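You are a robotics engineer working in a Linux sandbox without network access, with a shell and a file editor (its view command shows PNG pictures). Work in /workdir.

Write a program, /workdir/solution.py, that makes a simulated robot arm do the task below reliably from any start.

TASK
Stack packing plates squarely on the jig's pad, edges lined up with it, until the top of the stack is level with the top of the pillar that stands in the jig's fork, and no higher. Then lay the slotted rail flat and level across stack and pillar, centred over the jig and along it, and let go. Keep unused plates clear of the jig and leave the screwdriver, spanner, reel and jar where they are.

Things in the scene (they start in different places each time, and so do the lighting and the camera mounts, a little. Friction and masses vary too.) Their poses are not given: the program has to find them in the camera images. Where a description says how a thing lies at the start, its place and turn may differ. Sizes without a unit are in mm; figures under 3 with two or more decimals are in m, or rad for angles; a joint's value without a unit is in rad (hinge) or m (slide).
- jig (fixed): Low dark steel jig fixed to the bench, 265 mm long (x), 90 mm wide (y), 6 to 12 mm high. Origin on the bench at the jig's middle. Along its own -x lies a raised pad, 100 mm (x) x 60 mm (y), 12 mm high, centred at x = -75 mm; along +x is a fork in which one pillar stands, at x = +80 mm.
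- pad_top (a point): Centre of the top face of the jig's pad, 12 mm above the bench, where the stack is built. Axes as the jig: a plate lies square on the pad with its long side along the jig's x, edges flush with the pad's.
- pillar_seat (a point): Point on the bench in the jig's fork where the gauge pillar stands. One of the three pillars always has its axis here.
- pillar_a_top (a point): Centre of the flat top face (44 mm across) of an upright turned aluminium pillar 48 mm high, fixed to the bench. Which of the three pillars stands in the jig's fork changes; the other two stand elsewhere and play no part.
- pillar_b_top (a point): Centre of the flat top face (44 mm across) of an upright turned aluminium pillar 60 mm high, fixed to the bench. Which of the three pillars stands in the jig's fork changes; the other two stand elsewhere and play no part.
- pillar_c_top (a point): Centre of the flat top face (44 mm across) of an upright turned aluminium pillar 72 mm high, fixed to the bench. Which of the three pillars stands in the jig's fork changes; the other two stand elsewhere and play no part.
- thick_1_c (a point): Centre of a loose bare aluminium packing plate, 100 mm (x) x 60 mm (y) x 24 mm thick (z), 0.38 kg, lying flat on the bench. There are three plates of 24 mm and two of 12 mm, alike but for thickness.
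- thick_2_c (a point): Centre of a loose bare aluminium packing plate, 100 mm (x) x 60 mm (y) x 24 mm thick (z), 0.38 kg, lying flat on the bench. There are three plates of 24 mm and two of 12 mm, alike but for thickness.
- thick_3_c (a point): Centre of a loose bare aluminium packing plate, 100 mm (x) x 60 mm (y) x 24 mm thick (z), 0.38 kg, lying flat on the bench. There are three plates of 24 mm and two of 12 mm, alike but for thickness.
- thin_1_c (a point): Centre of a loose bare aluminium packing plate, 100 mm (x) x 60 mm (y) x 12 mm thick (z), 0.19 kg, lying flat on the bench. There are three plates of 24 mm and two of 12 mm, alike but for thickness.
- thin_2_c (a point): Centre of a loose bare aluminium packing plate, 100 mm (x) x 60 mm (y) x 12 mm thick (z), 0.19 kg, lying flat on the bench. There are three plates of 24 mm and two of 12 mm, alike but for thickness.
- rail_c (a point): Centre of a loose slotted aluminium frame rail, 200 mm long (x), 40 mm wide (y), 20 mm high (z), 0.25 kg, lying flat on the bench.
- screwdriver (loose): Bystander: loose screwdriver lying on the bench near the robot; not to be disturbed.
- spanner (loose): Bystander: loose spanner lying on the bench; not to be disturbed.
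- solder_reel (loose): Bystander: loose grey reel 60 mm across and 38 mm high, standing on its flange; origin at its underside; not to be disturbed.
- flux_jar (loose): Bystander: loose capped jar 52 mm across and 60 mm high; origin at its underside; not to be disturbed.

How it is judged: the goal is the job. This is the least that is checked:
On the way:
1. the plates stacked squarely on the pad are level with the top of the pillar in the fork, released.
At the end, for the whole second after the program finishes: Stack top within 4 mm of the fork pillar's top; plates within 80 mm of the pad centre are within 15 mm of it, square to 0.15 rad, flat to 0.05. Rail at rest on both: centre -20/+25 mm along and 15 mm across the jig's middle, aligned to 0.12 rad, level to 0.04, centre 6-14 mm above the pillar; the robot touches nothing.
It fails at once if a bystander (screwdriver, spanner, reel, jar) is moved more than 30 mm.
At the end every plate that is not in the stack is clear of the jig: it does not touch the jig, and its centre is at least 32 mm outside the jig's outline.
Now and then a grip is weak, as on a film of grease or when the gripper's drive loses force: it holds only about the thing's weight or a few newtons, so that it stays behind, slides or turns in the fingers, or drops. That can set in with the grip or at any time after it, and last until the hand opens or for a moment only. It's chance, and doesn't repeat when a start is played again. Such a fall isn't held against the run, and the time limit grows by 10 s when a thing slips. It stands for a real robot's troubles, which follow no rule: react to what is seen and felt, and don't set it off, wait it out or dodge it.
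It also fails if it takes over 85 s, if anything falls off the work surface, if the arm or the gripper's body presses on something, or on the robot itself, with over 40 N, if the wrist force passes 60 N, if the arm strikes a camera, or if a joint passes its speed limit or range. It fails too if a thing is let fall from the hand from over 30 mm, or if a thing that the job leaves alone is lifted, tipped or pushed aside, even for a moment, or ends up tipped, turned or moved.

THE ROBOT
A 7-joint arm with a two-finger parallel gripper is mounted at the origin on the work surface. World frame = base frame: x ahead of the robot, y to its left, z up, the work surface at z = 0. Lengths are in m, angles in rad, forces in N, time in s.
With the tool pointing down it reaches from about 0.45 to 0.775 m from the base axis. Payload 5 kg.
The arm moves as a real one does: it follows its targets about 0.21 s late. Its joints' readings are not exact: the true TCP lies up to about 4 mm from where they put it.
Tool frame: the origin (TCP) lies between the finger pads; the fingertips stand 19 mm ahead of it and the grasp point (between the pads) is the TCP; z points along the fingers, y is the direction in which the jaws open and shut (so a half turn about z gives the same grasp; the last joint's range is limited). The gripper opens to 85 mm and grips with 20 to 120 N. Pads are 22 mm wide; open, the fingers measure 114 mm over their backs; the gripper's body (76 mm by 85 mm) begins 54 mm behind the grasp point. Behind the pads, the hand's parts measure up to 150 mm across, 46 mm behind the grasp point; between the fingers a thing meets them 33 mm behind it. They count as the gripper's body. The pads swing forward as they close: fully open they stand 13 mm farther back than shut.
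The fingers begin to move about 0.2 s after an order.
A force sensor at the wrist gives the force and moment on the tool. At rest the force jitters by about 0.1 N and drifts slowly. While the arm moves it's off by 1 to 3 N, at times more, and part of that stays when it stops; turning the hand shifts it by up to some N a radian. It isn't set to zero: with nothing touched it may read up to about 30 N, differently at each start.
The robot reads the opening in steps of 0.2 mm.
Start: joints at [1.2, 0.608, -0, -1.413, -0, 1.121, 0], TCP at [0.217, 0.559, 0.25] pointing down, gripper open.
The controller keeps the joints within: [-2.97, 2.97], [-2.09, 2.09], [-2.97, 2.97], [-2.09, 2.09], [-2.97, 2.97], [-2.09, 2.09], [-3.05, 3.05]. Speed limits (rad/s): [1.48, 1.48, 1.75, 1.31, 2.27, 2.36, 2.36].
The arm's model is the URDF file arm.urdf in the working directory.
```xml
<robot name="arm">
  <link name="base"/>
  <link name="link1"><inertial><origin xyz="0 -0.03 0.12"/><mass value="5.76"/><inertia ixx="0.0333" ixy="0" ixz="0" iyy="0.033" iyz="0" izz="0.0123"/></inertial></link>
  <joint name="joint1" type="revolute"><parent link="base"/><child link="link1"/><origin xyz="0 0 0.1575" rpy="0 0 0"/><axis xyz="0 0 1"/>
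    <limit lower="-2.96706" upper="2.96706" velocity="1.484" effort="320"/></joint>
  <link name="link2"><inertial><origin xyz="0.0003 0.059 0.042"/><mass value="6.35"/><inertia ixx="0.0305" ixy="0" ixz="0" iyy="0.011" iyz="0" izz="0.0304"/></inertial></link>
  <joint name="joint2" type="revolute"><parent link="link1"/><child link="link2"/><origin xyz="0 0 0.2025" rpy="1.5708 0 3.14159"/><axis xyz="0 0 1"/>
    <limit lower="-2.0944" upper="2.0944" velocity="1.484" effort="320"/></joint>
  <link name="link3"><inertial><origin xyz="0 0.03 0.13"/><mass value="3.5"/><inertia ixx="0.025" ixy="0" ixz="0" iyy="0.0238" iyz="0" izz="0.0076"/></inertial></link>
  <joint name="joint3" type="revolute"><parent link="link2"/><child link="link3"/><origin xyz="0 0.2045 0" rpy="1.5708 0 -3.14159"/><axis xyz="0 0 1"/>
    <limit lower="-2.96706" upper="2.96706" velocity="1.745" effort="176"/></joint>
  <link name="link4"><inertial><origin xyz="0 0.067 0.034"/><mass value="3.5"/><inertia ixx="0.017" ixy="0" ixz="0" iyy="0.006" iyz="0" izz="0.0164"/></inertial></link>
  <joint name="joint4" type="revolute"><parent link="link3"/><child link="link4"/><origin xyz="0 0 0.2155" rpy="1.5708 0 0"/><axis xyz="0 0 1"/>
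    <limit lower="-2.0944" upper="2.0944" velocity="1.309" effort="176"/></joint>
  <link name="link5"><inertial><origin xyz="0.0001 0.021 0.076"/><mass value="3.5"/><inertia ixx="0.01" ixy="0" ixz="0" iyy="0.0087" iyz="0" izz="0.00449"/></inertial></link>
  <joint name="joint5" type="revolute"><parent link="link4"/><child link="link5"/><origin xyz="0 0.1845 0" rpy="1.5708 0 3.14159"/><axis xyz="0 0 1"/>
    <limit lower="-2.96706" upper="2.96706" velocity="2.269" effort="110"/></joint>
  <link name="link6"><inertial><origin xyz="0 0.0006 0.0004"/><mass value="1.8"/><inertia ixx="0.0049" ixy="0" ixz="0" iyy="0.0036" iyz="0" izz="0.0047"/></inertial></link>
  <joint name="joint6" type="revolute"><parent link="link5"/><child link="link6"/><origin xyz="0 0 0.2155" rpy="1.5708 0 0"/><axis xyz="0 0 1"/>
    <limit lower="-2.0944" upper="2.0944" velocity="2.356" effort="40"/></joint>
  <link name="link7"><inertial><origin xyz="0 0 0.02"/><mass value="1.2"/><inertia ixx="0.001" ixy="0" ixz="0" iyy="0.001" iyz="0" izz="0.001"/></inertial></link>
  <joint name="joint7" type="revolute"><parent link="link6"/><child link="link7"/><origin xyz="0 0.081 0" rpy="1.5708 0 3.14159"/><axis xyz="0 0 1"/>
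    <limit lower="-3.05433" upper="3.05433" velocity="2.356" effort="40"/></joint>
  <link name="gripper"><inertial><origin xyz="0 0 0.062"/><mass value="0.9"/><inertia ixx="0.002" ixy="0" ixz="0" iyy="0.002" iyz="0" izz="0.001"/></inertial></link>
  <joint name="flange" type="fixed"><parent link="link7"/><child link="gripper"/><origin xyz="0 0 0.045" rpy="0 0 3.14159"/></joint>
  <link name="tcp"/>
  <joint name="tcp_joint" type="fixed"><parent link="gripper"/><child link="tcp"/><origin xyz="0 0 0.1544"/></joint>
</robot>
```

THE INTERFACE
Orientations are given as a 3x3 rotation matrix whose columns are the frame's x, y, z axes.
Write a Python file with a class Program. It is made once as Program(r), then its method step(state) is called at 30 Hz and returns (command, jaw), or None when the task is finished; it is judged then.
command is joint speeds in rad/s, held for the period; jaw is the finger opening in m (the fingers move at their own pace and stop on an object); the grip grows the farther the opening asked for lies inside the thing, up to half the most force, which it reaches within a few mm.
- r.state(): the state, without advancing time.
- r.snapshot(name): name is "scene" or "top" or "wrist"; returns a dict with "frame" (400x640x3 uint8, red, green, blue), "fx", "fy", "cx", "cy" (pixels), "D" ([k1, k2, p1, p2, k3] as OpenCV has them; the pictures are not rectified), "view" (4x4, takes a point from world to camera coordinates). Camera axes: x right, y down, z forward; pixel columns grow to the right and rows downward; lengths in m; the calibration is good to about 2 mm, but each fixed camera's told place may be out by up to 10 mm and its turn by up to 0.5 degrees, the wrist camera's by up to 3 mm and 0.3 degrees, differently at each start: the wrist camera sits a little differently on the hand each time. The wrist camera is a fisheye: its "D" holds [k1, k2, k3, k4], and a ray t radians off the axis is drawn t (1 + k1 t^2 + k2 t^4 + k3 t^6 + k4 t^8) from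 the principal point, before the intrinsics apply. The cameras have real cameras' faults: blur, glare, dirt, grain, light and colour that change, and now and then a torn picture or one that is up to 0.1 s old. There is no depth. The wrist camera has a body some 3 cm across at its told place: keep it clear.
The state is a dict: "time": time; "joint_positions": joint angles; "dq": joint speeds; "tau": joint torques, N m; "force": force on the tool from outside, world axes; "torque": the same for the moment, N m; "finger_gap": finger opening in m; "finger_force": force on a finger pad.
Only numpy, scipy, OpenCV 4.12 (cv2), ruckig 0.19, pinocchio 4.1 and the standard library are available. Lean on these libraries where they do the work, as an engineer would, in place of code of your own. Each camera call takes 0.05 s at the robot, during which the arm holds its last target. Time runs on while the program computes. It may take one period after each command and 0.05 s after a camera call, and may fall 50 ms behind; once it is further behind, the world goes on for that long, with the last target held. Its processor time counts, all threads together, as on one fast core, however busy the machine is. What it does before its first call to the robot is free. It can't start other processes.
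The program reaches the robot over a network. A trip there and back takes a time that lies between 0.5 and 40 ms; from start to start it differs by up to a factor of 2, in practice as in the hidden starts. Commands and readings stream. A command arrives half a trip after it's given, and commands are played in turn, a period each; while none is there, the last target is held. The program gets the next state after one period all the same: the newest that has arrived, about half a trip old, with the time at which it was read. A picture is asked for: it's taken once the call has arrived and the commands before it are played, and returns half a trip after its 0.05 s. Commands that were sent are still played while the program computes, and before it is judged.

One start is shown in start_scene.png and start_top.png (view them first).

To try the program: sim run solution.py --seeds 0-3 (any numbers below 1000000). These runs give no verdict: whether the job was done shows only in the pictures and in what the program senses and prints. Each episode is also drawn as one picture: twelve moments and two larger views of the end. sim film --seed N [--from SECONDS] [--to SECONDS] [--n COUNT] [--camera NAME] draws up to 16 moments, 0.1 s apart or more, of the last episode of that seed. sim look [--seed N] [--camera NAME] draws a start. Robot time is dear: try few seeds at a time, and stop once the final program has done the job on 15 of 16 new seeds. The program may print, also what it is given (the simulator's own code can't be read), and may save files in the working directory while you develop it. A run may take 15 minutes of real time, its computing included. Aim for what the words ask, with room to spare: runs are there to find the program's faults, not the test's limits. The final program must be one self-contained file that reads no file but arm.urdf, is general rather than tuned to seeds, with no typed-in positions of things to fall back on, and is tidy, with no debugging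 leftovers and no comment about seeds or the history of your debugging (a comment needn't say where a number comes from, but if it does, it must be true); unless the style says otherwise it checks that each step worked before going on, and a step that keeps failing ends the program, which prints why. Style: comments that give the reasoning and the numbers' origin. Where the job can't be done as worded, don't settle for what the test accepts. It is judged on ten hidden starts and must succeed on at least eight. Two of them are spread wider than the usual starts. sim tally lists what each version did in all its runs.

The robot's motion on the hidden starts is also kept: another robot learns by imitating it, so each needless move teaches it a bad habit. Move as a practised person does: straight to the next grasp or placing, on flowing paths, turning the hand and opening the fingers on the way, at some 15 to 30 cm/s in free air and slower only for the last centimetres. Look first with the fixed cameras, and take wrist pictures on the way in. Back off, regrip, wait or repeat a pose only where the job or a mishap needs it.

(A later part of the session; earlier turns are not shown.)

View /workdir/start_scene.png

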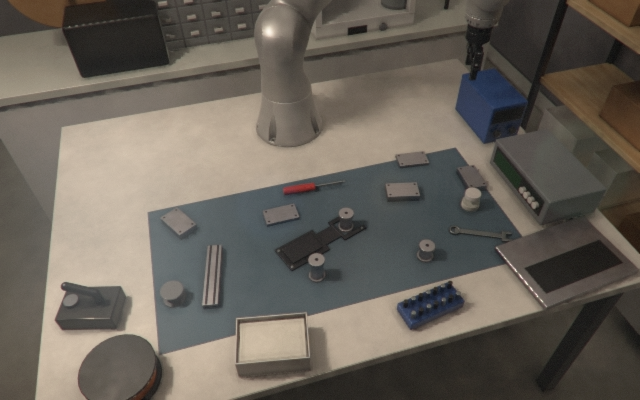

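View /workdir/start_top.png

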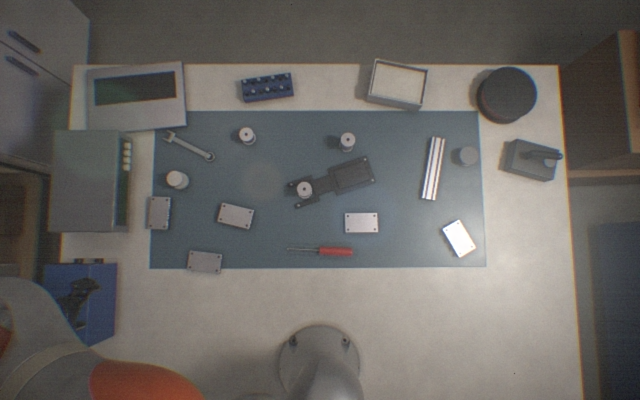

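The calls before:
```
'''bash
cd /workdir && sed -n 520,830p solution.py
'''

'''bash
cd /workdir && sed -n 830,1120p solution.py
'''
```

```text
    return np.array(points + [(.095, .019, .107)])


def hand_blocks(hand, opening):
    """Boxes round fingers, knuckles and body, sized to cover them in the wrist pictures."""
    y = opening / 2
    boxes = [((0, 0, .121), (.038, .075, .04))]
    for s in (-1, 1):
        boxes += [((0, s * (y + .006), .02), (.013, .009, .022 + fingertip(opening))),
                  ((0, s * (y + .01), .06), (.02, .026, .035))]
    return [(matrix(hand) @ matrix(pose(*middle)), np.array(half)) for middle, half in boxes]


class Arm:
    """Kinematics. Joint 3 stays put, which keeps the elbow up and makes the solution unique."""

    FREE = [0, 1, 3, 4, 5, 6]
    TURN_OVER = np.diag([1., -1, -1, 1])
    SHOULDER, WRIST = np.array([0, 0, .36]), .2804  # from the URDF; the wrist is above the TCP
    SPAN = .417, .805  # shoulder to wrist, with the elbow just short of its stop and of straight

    def __init__(self):
        self.model = pin.buildModelFromUrdf("arm.urdf")
        self.data = self.model.createData()
        self.tcp = self.model.getFrameId("tcp")
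        self.limit = self.model.upperPositionLimit - .012
        self.top_speed = self.model.velocityLimit

    def hand(self, q):
        pin.framesForwardKinematics(self.model, self.data, q)
        return pose_of(self.data.oMf[self.tcp].homogeneous @ self.TURN_OVER, q[0] - q[6])

    def joints(self, hand, q):
        """Newton steps from q. At the very ends of its reach the hand leans to get there."""
        T = matrix(hand)
        span = np.linalg.norm(T[:3, 3] + self.WRIST * T[:3, 2] - self.SHOULDER)
        lean = (np.clip(span, *self.SPAN) - span) / self.WRIST
        T[:3, :3] = pin.exp3(lean * np.array([-hand[1], hand[0], 0]) / np.hypot(*hand[:2])) @ T[:3, :3]
        goal, q = pin.SE3(T @ self.TURN_OVER), q.copy()
        for _ in range(3):
            J = pin.computeFrameJacobian(self.model, self.data, q, self.tcp)[:, self.FREE]
            pin.framesForwardKinematics(self.model, self.data, q)
            error = pin.log6(self.data.oMf[self.tcp].actInv(goal)).vector
            q[self.FREE] += np.linalg.solve(J.T @ J + 1e-6 * np.eye(6), J.T @ error)
        return np.clip(q, -self.limit, self.limit)


def arc(start, goal, crest=0., lead_out=0., lead_in=0., sidestep=0.):
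    """Poses along one sweep: straight out along the fingers, over, and straight in.

    The part between is a Bezier curve that leaves and arrives upright. It is laid out in polar
    coordinates, since a chord can pass nearer to the base than the elbow allows.
    """
    a, b = compose(start, lead_out * UP) + sidestep, compose(goal, lead_in * UP)
    ends = np.array([[np.hypot(*p[:2]), np.arctan2(p[1], p[0]), *p[2:]] for p in (a, b)])
    controls = np.repeat(ends, 3, axis=0)
    over_a, over_b = max(a[2], crest), max(b[2], crest)
    controls[1:5, 2] = (a[2] + over_a) / 2, over_a, over_b, (b[2] + over_b) / 2
    curve = BPoly(controls[:, None], [0, 1])(np.linspace(0, 1, 41))
    curve[:, :2] = curve[:, :1] * np.c_[np.cos(curve[:, 1]), np.sin(curve[:, 1])]
    return np.vstack([np.linspace(start, a, 5)[:-1], curve, np.linspace(b, goal, 11)[1:]])


class Reach:
    """Poses timed into one flowing move that slows over its last centimetres."""

    SPEED, ACCELERATION = .27, .7

    def __init__(self, arm, q, poses, end_speed=0.):
        lever = np.array([1, 1, 1, .1, .1, .1])  # a turn counts as the travel of a point 0.1 m out
        poses = poses[np.r_[True, np.linalg.norm(np.diff(poses, axis=0) * lever, axis=1) > 1e-6]]
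        steps = np.diff(poses, axis=0) * lever
        ds = np.linalg.norm(steps, axis=1)
        left = np.r_[np.cumsum(ds[::-1])[::-1], 0]
        qs = np.array(list(itertools.accumulate(poses, lambda q, p: arm.joints(p, q), initial=q))[1:])
        by_joints = (.65 * arm.top_speed * ds[:, None] / (np.abs(np.diff(qs, axis=0)) + 1e-9)).min(1)
        bend = np.linalg.norm(np.diff(steps / ds[:, None], axis=0), axis=1) * 2 / (ds[1:] + ds[:-1])
        v = np.r_[0, np.minimum.reduce([by_joints[1:], by_joints[:-1],
                                        np.sqrt(1.3 * self.ACCELERATION / (bend + 1e-9)),
                                        np.minimum(self.SPEED, .02 + 4.5 * left[1:-1])]), end_speed]
        for i in range(len(ds)):
            v[i + 1] = min(v[i + 1], np.sqrt(v[i] ** 2 + 2 * self.ACCELERATION * ds[i]))
        for i in reversed(range(len(ds))):
            v[i] = min(v[i], np.sqrt(v[i + 1] ** 2 + 2 * self.ACCELERATION * ds[i]))
        times = np.r_[0, np.cumsum(2 * ds / (v[1:] + v[:-1]))]
        self.duration = times[-1]
        self.pose_at, self.left_at = PchipInterpolator(times, poses), PchipInterpolator(times, left)


# ---------------------------------------------------------------------------- the job

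class Program:
    TIP_GAP = .005         # fingertips above a part's underside: more than the arm's 4 mm error
    SQUEEZE = .010         # asked for inside a part: well past the few mm that give the full grip
    LIGHT_SQUEEZE = .0002  # some 10 N, so that a part slides in the pads before it presses hard
    HOVER = .001           # a carry ends this much short of contact, the rest being left to touch
    FIRM = 25.             # N on a pad; a sound grip gives about 60
    CREEP = .007           # m/s at touch-down; contact builds by about 50 N per mm
    TOUCH = 6.             # N; twice what the force sensor is off by in motion
    SEEN = {"plate": .45, "rail": .45, "jig": .25}  # least agreement; the dark jig has faint edges
    TRIES = 5

    def __init__(self, r):
        self.arm, self.r = Arm(), r
        self.script = self.job()
        self.state = self.hand = self.q = self.target = None
        self.jaw = .085
        self.velocity = pose()
        self.track, self.lifts = deque(maxlen=3), deque(maxlen=10)
        self.stack = []
        self.held = self.in_hand = None
        self.floor, self.floor_measured = 0., False  # the bench's height according to the wrist camera

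    def step(self, state):
        self.state = state
        self.hand = self.arm.hand(state["joint_positions"])
        self.track.append((state["time"], self.hand))
        self.lifts.append(state["force"][2])
        if self.q is None:
            self.q, self.target = state["joint_positions"].copy(), self.hand
        try:
            next(self.script)
        except StopIteration:
            return None
        except Failure as why:
            print(f"Giving up: {why}.")
            return None
        speeds = (self.arm.joints(self.target, self.q) - self.q) / DT
        speeds /= max(1, np.max(np.abs(speeds) / (.85 * self.arm.top_speed)))
        self.q = self.q + speeds * DT
        return speeds, self.jaw

    # Each generator below yields once per control period, with self.target and self.jaw set.

    def job(self):
        self.look_round()
        while True:
            thing, to_jig = self.next_move()
            try:
                yield from self.pick(thing)
                yield from self.place(thing, to_jig)
            except Mishap as what:
                print(f"{self.state['time']:.1f} s: the {thing.name} {what}.")
                thing.mishaps += 1
                if thing.mishaps >= self.TRIES:
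                    raise Failure(f"{self.TRIES} tries with the same {thing.name} went wrong")
                if what.lost:
                    yield from self.recover(thing)
            if to_jig and thing.handled and self.seated(thing):
                if thing is self.rail:
                    break
                self.stack.append(thing)
        rise = self.rail.pose[2] + .06 - self.target[2]
        if rise > .01:
            yield from self.go(np.linspace(self.target, self.target + rise * UP, 20))
        plates = " + ".join(f"{plate.height * 1000:.0f}" for plate in self.stack)
        off = max(distance(thing.pose, self.seat(thing)) for thing in self.stack + [self.rail])
        print(f"Done: {plates} mm of plates for the {self.pillar * 1000:.0f} mm pillar, and the rail; "
              f"all seen within {off * 1000:.1f} mm of their places.")

    # ---- deciding

    def look_round(self):
        """Survey with the fixed cameras. The median of three frames drops grain and torn ones."""
        wrist = self.r.snapshot("wrist")
        self.mount = wrist["view"] @ matrix(self.hand)  # takes the hand's frame to the camera's
        for last in (False, False, True):
            shots = [[self.r.snapshot(name) for name in ("top", "scene")] for _ in range(3)]
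            top, scene = (Picture({**s[0], "frame": np.sort([x["frame"] for x in s], 0)[1]})
                          for s in zip(*shots))
            try:
                plates, rail, jig, pillars, correction = survey(top, scene)
                break
            except Failure:
                if last:
                    raise
        self.pillar = pillars[0].height
        self.plates = [Thing("plate", PLATE, PLATE_SIZE, s) for s in plates]
        self.rail = Thing("rail", RAIL, RAIL_SIZE, rail)
        self.jig = Thing("jig", jig_with_pillar(self.pillar), None, jig)
        # The camera goes on the pillar's side, where it has the best of the jig in view.
        azimuth = np.arctan2(jig.pose[1], jig.pose[0])
        self.jig.pose[3] = azimuth + wrap(jig.pose[3] - azimuth)
        self.spare_pillars = [s.pose for s in pillars[1:]]
        self.plan = Plan(top, correction, self.boxes())

    def boxes(self, without=None):
        """Everything known, as (pose of the top face, size)."""
        jig = [(pose(-.075, 0, .006), (.13, .09)), (pose(.0575, 0, .008), (.135, .084)),
               (pose(PAD_X, 0, PAD_TOP), PLATE_SIZE), (pose(SEAT_X, 0, self.pillar), (.046, .046))]
        return ([(compose(self.jig.pose, p), size) for p, size in jig]
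                + [(p, (.046, .046)) for p in self.spare_pillars]
                + [(t.pose, t.size) for t in self.plates + [self.rail] if t is not without])

    def level(self):
        return PAD_TOP + sum(plate.height for plate in self.stack)

    def seat(self, thing, level=None):
        """The pose that the thing should have on top of the stack."""
        z = (level or self.level()) + thing.height
        return compose(self.jig.pose, pose(0 if thing is self.rail else PAD_X, 0, z))

    def seated(self, thing, level=None):
        seat = self.seat(thing, level)
        error = facing(thing.pose, seat[3]) - seat
        return np.hypot(*error[:2]) < .005 and abs(error[2]) < .004 and np.abs(error[3:]).max() < .04

    def on_jig(self, thing):
        """Whether any of the thing lies on the jig or within 15 mm of its outline."""
        points = apply(np.linalg.inv(matrix(self.jig.pose)) @ matrix(thing.pose), thing.underside())
        return ((np.abs(points[:, 0] + .0075) < .1475) & (np.abs(points[:, 1]) < .06)).any()

    def next_move(self):
        """The thing to move next, and whether it goes onto the jig or back where it came from."""
        strays = [t for t in self.plates + [self.rail]
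                  if t not in self.stack and t.handled and self.on_jig(t)]
        if self.stack and not self.seated(self.stack[-1], self.level() - self.stack[-1].height):
            return (strays[0], False) if strays else (self.stack.pop(), True)
        wanted = self.pillar - self.level()
        if strays:
            stray = max(strays, key=lambda t: t.pose[2])
            return stray, wanted < .001 if stray is self.rail else stray.height < wanted + .001
        if wanted < .001:
            return self.rail, True
        return self.best_plate(wanted), True

    def best_plate(self, wanted):
        """The first plate of the cheapest set that makes up the wanted height.

        Costs are in metres of travel, with a surcharge for a cramped grasp or for carrying over
        a bystander, which a slipping plate might hit.
        """
        pad = compose(self.jig.pose, pose(PAD_X))
        costs = {}
        for plate in self.plates:
            if plate not in self.stack:
                grasp, _, awkwardness = self.choose_grasp(plate)
                route = arc(grasp, pad)[12:38:3]
                beneath = self.plan.gaps(self.plan.clutter, route * (1 - UP), plate.underside() * [1, 1, 0])
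                overreach = max(0, abs(np.hypot(*grasp[:2]) - .6125) - .1625)  # beyond 0.45 to 0.775 m
                costs[plate] = (.3 + 2 * distance(grasp, pad) + .1 * abs(grasp[3] - pad[3]) + awkwardness
                                + 2 * np.mean(beneath < -.01) + 5 * overreach + .05 * plate.mishaps
                                + 2 * plate.in_glare)
        orders = [order for n in (1, 2, 3, 4) for order in itertools.permutations(costs, n)
                  if abs(sum(plate.height for plate in order) - wanted) < .001]
        if not orders:
            raise Failure(f"the plates in sight cannot make up the last {wanted * 1000:.0f} mm")
        return min(orders, key=lambda order: sum(costs[plate] for plate in order)
                   + distance(self.target, order[0].pose) - distance(pad, order[0].pose))[0]

    def grasp_pose(self, thing, along=0., higher=0.):
        # Of the height error that the wrist camera reports, about half is its own, not the arm's.
        z = self.TIP_GAP + fingertip(thing.size[1]) - thing.height + higher - self.floor / 2
        return compose(thing.pose, pose(along, 0, z))

    def choose_grasp(self, thing):
        """Across the width, as near the middle and as wide open as the neighbours allow.

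        Returns the hand's pose, the opening, and what the grasp's awkwardness costs.
        """
        # Of the two half turns, take the one that works the last joint least, there and back.
        azimuth = np.arctan2(thing.pose[1], thing.pose[0])
        at_jig = np.arctan2(self.jig.pose[1], self.jig.pose[0]) - self.jig.pose[3]
        wrists = [w for w in wrap(azimuth - thing.pose[3], np.pi) + np.pi * np.arange(-1, 2) if abs(w) < 2.95]
        wrist = min(wrists, key=lambda w: abs(w - self.q[6]) + 1.2 * abs(w - at_jig))
        thing.pose = facing(thing.pose, azimuth - wrist)

        solid = self.plan.heights(self.boxes(without=thing))
        near = np.maximum(self.plan.grown(solid, .006), self.plan.grown(self.plan.clutter, .003))
        solid = self.plan.grown(solid, .003)
        options = []
        shifts = thing.size[0] * np.array([0, -.12, .12, -.24, .24, -.36, .36])
        widest = .085 - thing.size[1] if thing.in_glare else .020
        for spare, along in itertools.product((widest, .014, .010), shifts):
            opening, grasp = thing.size[1] + spare, self.grasp_pose(thing, along)
            points = hand_underside(opening)
            points[:18, 2] = -fingertip(thing.size[1])  # the tips come down as the fingers close
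            higher = max(0, .0025 - self.plan.gaps(solid, [grasp], points).min())
            crowded = np.mean(self.plan.gaps(near, [grasp], points) < 0)
            no_purchase = higher > thing.height - self.TIP_GAP - .004
            cost = 40 * higher + 10 * no_purchase + 3 * crowded + 8 * abs(along) + 8 * (widest - spare)
            options.append((cost, self.grasp_pose(thing, along, higher), opening))
            if cost == 0:
                break
        cost, grasp, opening = min(options, key=lambda option: option[0])
        return grasp, opening, cost

    def route(self, goal, opening, lead_in, least_crest=0.):
        """The lowest arc on which the hand and its load pass 15 mm above everything."""
        def apart(a, b):
            return distance(a, b) + .1 * abs(a[3] - b[3])

        points, sidestep = hand_underside(opening), pose()
        if self.held:
            points = np.vstack([points, apply(matrix(self.in_hand), self.held.underside())])
            # A part that fell against the pillar's waist must come out from under its head.
            part, head = compose(self.target, self.in_hand), compose(self.jig.pose, pose(SEAT_X, 0, self.pillar))
            toward = compose(inverse(part), head)[:2]
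            outside = toward - np.clip(toward, -np.array(self.held.size) / 2, np.array(self.held.size) / 2)
            if part[2] < head[2] and 0 < np.hypot(*outside) < .026:
                sidestep = compose(part, pose(*-.007 * outside / np.hypot(*outside))) - part
        heights = np.maximum(self.plan.heights(self.boxes(without=self.held)), self.plan.clutter)
        heights = self.plan.grown(heights, .009)
        # Straight up first if the hand is down among things, unless it is already over its goal.
        lead_out = .01 if self.held else .02
        if self.target[2] > .12 or (apart(self.target, goal) < .03 and self.target[2] > goal[2] + .005):
            lead_out, lead_in = 0., np.clip(self.target[2] - goal[2], 0, lead_in)
        lowest = max(least_crest, goal[2] + lead_in + min(.03, apart(self.target, goal) / 4))
        options = []
        for crest in lowest + .015 * np.arange(9):
            poses = arc(self.target, goal, crest, lead_out, lead_in, sidestep)
```

```text
            poses = arc(self.target, goal, crest, lead_out, lead_in, sidestep)
            between = poses[6:44:2]
            # Close to either end, hand and load are bound to be near the things they came for.
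            away = np.array([min(apart(p, poses[4]), apart(p, poses[44])) for p in between])
            short = np.minimum(.015, away) - self.plan.gaps(heights, between, points).min(1)
            short = np.max(short * (away > .006), initial=0)
            options.append((crest + 8 * short, poses))
            if short == 0:
                break
        return min(options, key=lambda option: option[0])[1]

    # ---- seeing

    def wrist_picture(self):
        """A wrist picture that knows what hides its view, and the hand's pose when it was taken."""
        shot = self.r.snapshot("wrist")
        hand = pose_of(np.linalg.inv(shot["view"]) @ self.mount, self.hand[3])
        blocks = hand_blocks(hand, self.state["finger_gap"])
        if self.held:
            blocks.append(self.held.block(compose(hand, self.in_hand)))
        return Picture(shot, blocks=blocks), hand

    def observe(self, thing, picture):
        """Correct the belief about a thing from a wrist picture, if it shows there."""
        if len(picture.visible(thing.model, thing.pose)) < .4 * len(thing.model):
            return
        # An old picture shows the thing moved as the hand has moved since. Pictures were measured
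        # to be some 11 ms old as a rule, and are said to be up to 0.1 s old now and then.
        (then, earlier), (now, hand) = self.track[0], self.track[-1]
        drift = (compose(hand, compose(inverse(earlier), thing.pose)) - thing.pose) / (now - then)
        reach = .005 + 3 * thing.doubt() + .1 * np.hypot(*drift[:2])
        n = min(3, round((2 * np.sqrt(thing.cov[3, 3]) + .03 * abs(drift[3])) / .02))
        agreement, measured, cov = picture.locate(
            thing.model, thing.pose, reach, ANY_WAY if thing.tilted() else LYING_FLAT, .02 * np.arange(-n, n + 1))
        if agreement < self.SEEN[thing.name]:
            return
        measured = measured - .011 * drift
        # Two pictures taken at different speeds would not agree if either were old.
        fresh = thing.last_fix is not None and distance(measured, thing.last_fix) < .003
        age = .007 if fresh else .04
        before, thing.last_fix = thing.pose, measured
        thing.update(measured, 3 * cov + np.diag(pose(.0007, .0007, .001, .004, .01, .01) ** 2)
                     + age ** 2 * np.outer(drift, drift))
        if not self.floor_measured and not thing.handled:
            self.floor = np.clip(thing.pose[2] - thing.height, -.005, .005)
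        if not thing.seen_close:
            thing.seen_close = True
            self.shift_unseen((thing.pose - before) * [1, 1, 0, 0, 0, 0])

    def unseen(self):
        return [thing for thing in self.plates + [self.rail, self.jig] if not thing.seen_close]

    def shift_unseen(self, change):
        """The fixed cameras' error is much the same all over the bench, so pass a correction on."""
        self.plan.corner = self.plan.corner + change[:2]
        self.spare_pillars = [p + change for p in self.spare_pillars]
        for thing in self.unseen():
            thing.pose = thing.pose + change
            thing.cov[0, 0] = thing.cov[1, 1] = .005 ** 2

    def set_floor(self, z):
        self.floor, self.floor_measured = z, True
        for thing in self.unseen():
            thing.pose = thing.pose + (z + thing.height - thing.pose[2]) * UP
            thing.cov[2, 2] = .0007 ** 2

    def measure(self, thing, picture, reach, least_agreement):
        """Take the thing's pose from a picture made at rest. Returns whether it was seen."""
        turns = .04 * np.arange(-3, 4)
        agreement, measured, _ = picture.locate(thing.model, thing.pose, reach, LYING_FLAT, turns)
        if agreement < least_agreement:
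            return False
        thing.pose = measured
        return True

    def check_grip(self, picture, felt):
        """See whether the part has slid or turned between the fingers, and if so where it is now.

        felt says whether the grip has been felt to waver; if not, it takes more to convince.
        """
        picture = Picture(picture.shot, self.mount, hand_blocks(pose(), self.state["finger_gap"]))
        model = self.held.model
        as_before = picture.agreement(picture.visible(model, self.in_hand), self.in_hand)
        if as_before > (.85 if felt else .6) * self.grip_agreement:
            return
        # It can only have slid down, or turned about the line between the pads.
        starts = [compose(pose(0, 0, -.008, pitch=turn), self.in_hand + (.008 - slide) * UP)
                  for slide in (0, .004, .008, .012) for turn in np.arange(-.6, .61, .1)]
        near_end = model[model[:, 0] > .015]
        starts.sort(key=lambda p: -picture.agreement(near_end, p))
        agreement, now, _ = max((picture.fit(model, p, BETWEEN_JAWS) for p in starts[:4]), key=lambda fit: fit[0])
        # Height and tilt are hard to tell apart from here, so only a clearly better fit counts.
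        if agreement > max(as_before + .12, self.SEEN[self.held.name]):
            print(f"{self.state['time']:.1f} s: the {self.held.name} has shifted in the fingers.")
            self.in_hand, self.grip_agreement = now, agreement

    def check_pillar(self, picture):
        """Measure the pillar from close by; the fixed cameras' verdict has to hold up."""
        def agreement(height):
            top = compose(self.jig.pose, pose(SEAT_X, 0, height))
            return picture.fit(PILLAR, top, AT_KNOWN_HEIGHT + .001 * UP, (2, 1.5))[0]

        scores = {height: agreement(height) for height in PILLAR_HEIGHTS}
        best = max(scores, key=scores.get)
        if scores[best] > scores[self.pillar] + .3:
            self.pillar, self.jig.model = best, jig_with_pillar(best)

    def find(self, thing, spot, least_agreement):
        """Search round a spot for a part that may lie any way, on anything. Returns if it was found."""
        picture, _ = self.wrist_picture()
        solid = self.plan.heights(self.boxes(without=thing))
        certainly_solid = -self.plan.grown(-solid, .006)
        maybe_solid = self.plan.grown(np.maximum(solid, self.plan.clutter), .006)
        lookalikes = [t.pose for t in self.plates if t is not thing]
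        lookalikes.append(compose(self.jig.pose, pose(PAD_X, 0, PAD_TOP)))

        def is_lookalike(agreement, p):
            """Whether a plate that is known to lie in that line of sight explains the picture as well."""
            return any(distance(picture.onto_plane(p[:3], o[2]), o) < .025
                       and abs(wrap(p[3] - o[3], np.pi)) < .3
                       and (abs(p[2] - o[2]) < .006 and distance(p, o) < .012
                            or picture.fit(PLATE, o, AT_KNOWN_HEIGHT, (1.5,))[0] > agreement)
                       for o in lookalikes)

        def is_possible(p):
            """It must be mostly in view, and neither hang in the air nor be sunk into anything."""
            lifted, bottom = [p - self.floor * UP], thing.underside()
            return (len(picture.visible(thing.model, p)) > .6 * len(thing.model)
                    and self.plan.gaps(certainly_solid, lifted, bottom).min() > -.009
                    and self.plan.gaps(maybe_solid, lifted, bottom).min() < .007)

        def settle(p):
            return picture.fit(thing.model, picture.fit(thing.model, p, ANY_WAY)[1], ANY_WAY)[:2]

        def best(fits):
            return sorted((fit for fit in fits if not is_lookalike(*fit)), key=lambda fit: -fit[0])

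        starts, whole = [], Picture(picture.shot)
        for rise in np.arange(0, self.level() + .012, .018):
            guess = pose(*spot[:2], self.floor + thing.height + rise)
            matches = whole.search(thing.model, guess, .14, np.arange(0, np.pi, np.pi / 36), 4, .003)
            starts += [match for match in matches if not is_lookalike(*match)]
        starts.sort(key=lambda match: -match[0])
        fits = best(settle(p) for _, p in starts[:6])
        if fits and not (fits[0][0] > .75 and is_possible(fits[0][1])):  # perhaps it leans on something
            tilts = [pose(pitch=pitch, roll=roll) for pitch in (-.4, -.2, 0, .2, .4) for roll in (-.3, 0, .3)]
            starts = [match for _, p in fits[:2] for tilt in tilts
                      for match in whole.search(thing.model, p * FLAT + tilt, .021, (-.08, 0, .08), cell=.003)]
            starts.sort(key=lambda match: -match[0])
            fits = best(fits + [settle(p) for _, p in starts[:5]])
        fits = [fit for fit in fits if fit[0] > least_agreement and is_possible(fit[1])]
        if not fits:
            return False
        agreement, thing.pose = fits[0]
        flat = picture.fit(thing.model, thing.pose * FLAT, LYING_FLAT)
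        # One picture shows a slight tilt poorly, so flat is believed unless it fits clearly worse.
        leaning = np.abs(thing.pose[4:]).max() > .05 and (flat[0] < agreement - .06 or not is_possible(flat[1]))
        if not leaning:
            thing.pose = flat[1]
        thing.cov = np.diag(pose(.003, .003, .002, .02, *[.04 if leaning else 1e-5] * 2) ** 2)
        thing.seen_close = True
        if self.stack and distance(thing.pose, self.stack[-1].pose) < .22:  # it may have knocked the stack
            picture.blocks.append(thing.block(thing.pose))
            if len(picture.visible(PLATE, self.stack[-1].pose)) > len(PLATE) / 2:
                self.measure(self.stack[-1], picture, .025, .6)
        return True

    # ---- moving

    def follow(self, poses, aim=None, end_speed=0.):
        """Step the target along the poses, yielding the distance left.

        aim() is where the move should end by the latest knowledge; the difference from the
        planned end is blended in on the way.
        """
        reach = Reach(self.arm, self.q, poses, end_speed)
        blender, blend, out = Ruckig(6, DT), InputParameter(6), OutputParameter(6)
        blend.max_velocity = [.1] * 3 + [.7] * 3
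        blend.max_acceleration = [.6] * 3 + [4.] * 3
        blend.max_jerk = [8.] * 3 + [50.] * 3
        t, pace = 0., 1.
        while True:
            blend.target_position = list(aim() - poses[-1]) if aim else [0.] * 6
            blending = blender.update(blend, out) == Result.Working
            out.pass_to_input(blend)
            t = min(t + pace * DT, reach.duration)
            target, left = reach.pose_at(t) + out.new_position, reach.left_at(t)
            self.target, self.velocity = target, (target - self.target) / DT
            yield left
            if t == reach.duration and not blending:
                self.velocity = pose()
                return
            # A large correction that comes late has to be finished before the last centimetres.
            pending = np.linalg.norm(np.subtract(blend.target_position, out.new_position)[:3])
            pace = np.clip(pace + (-.25 if pending > .005 + max(0, left - .04) / 2 else .15), .1, 1)

    def go(self, poses):
        for _ in self.follow(poses):
            yield
        yield from self.wait(self.caught_up, 1.)

    def caught_up(self):
        """The arm runs 0.2 s behind its target."""
        return np.linalg.norm((self.hand - self.target)[:3]) < .002

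    def brake(self):
        """Stop smoothly, but stop going down at once: something may have fallen below the hand."""
        velocity = self.velocity - min(0, self.velocity[2]) * UP
        self.target = self.target + max(0, self.hand[2] + .004 - self.target[2]) * UP
        for share in np.linspace(1, 0, 8)[1:]:
            self.velocity = share * velocity
            self.target = self.target + self.velocity * DT
            yield

    def wait(self, until, timeout):
        for _ in range(round(timeout / DT)):
            if until():
                break
            yield

    def pick(self, thing):
        """Reach for a part, correcting by wrist pictures on the way in, and grip it."""
        grasp, opening, _ = self.choose_grasp(thing)
        on_thing = compose(inverse(thing.pose), grasp) + self.floor / 2 * UP
        depth = fingertip(thing.size[1]) - on_thing[2]  # of the tips below the top face
        if depth < .004:
            raise Failure(f"the fingers have no room beside the {thing.name}")
        start = self.target
        far = distance(start, grasp) > .05
        thing.last_fix = None
        thing.cov[:2, :2] += max(0, .003 ** 2 - thing.doubt() ** 2) * np.eye(2)
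        # Pictures are due this far before the tips pass the top face; the first comes earlier
        # while there is only the fixed cameras' word to go by.
        looks = deque([.105 if thing.doubt() > .007 else .075, .04, .022] if far else [.035])
        for left in self.follow(self.route(grasp, max(opening, self.jaw), depth + .005, .11 if far else 0.),
                                lambda: compose(thing.pose, on_thing - self.floor / 2 * UP)):
            # The fingers may still be astride the last part, and must not narrow until past it.
            if opening > self.jaw or not far or self.target[2] > start[2] + .03 or distance(self.target, start) > .04:
                self.jaw = opening
            yield
            if looks and left < depth + looks[0]:
                looks.popleft()
                if thing.doubt() > .0015:
                    self.observe(thing, self.wrist_picture()[0])
                if len(looks) < 2 and thing.last_fix is None and not thing.in_glare:
                    raise Mishap("is not where it was thought to be")

        width = thing.size[1]
        on_bench, thing.handled = not thing.handled, True
        # The pads swing forward as they close, and would hammer the part onto the bench if they
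        # met it at their full 0.14 m/s. So they take the last millimetres slowly, while the hand
        # gives way upward by about as much as they swing.
        self.jaw = width + .001
        for _ in range(round((opening - self.jaw) / .14 / DT)):
            yield
        for inside in (0, .001, .002, .003):
            self.jaw, self.target = width - inside, self.target + .00012 * UP
            yield
        self.jaw = width - self.SQUEEZE
        yield from self.wait(lambda: self.state["finger_force"] > self.FIRM, .6)
        if abs(self.state["finger_gap"] - width) > .004:
            raise Mishap("is not between the fingers")
        if self.state["finger_force"] < 12:
            self.jaw = opening
            yield from self.wait(lambda: self.state["finger_gap"] > width + .006, 1.)
            raise Mishap("is held too weakly to lift", lost=False)
        # Closing centres and squares the part; this picture is what later ones are compared with.
        picture, hand = self.wrist_picture()
        expected = compose(inverse(hand), thing.pose) * [1, 0, 1, 0, 1, 0]
        picture = Picture(picture.shot, self.mount, hand_blocks(pose(), width))
        self.grip_agreement, self.in_hand, _ = picture.locate(
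            thing.model, expected, .006, BETWEEN_JAWS if thing.tilted() else LYING_FLAT)
        if self.grip_agreement < self.SEEN[thing.name]:
            self.grip_agreement, self.in_hand = 1., expected  # a later picture may do better
        self.held = thing
        if on_bench and self.in_hand is not expected:
            self.set_floor(hand[2] + self.in_hand[2] - thing.height)

    def check_held(self):
        # Only an empty hand both closes as far as it is asked to and feels nothing.
        if self.state["finger_force"] < .2 and self.state["finger_gap"] < self.jaw + .002:
            raise Mishap("has slipped from the fingers")

    def touching(self):
        return self.lifts[-1] - np.median(list(self.lifts)[:6]) > self.TOUCH

    def carry(self, aim, to_jig):
        """Sweep the held part to just above its place. Returns False if it had to stop short.

        A sound grip's force is constant to a fraction of a newton. When it wavers the part may
        be moving, which calls for a picture once it is steady again. On the way down it calls
```

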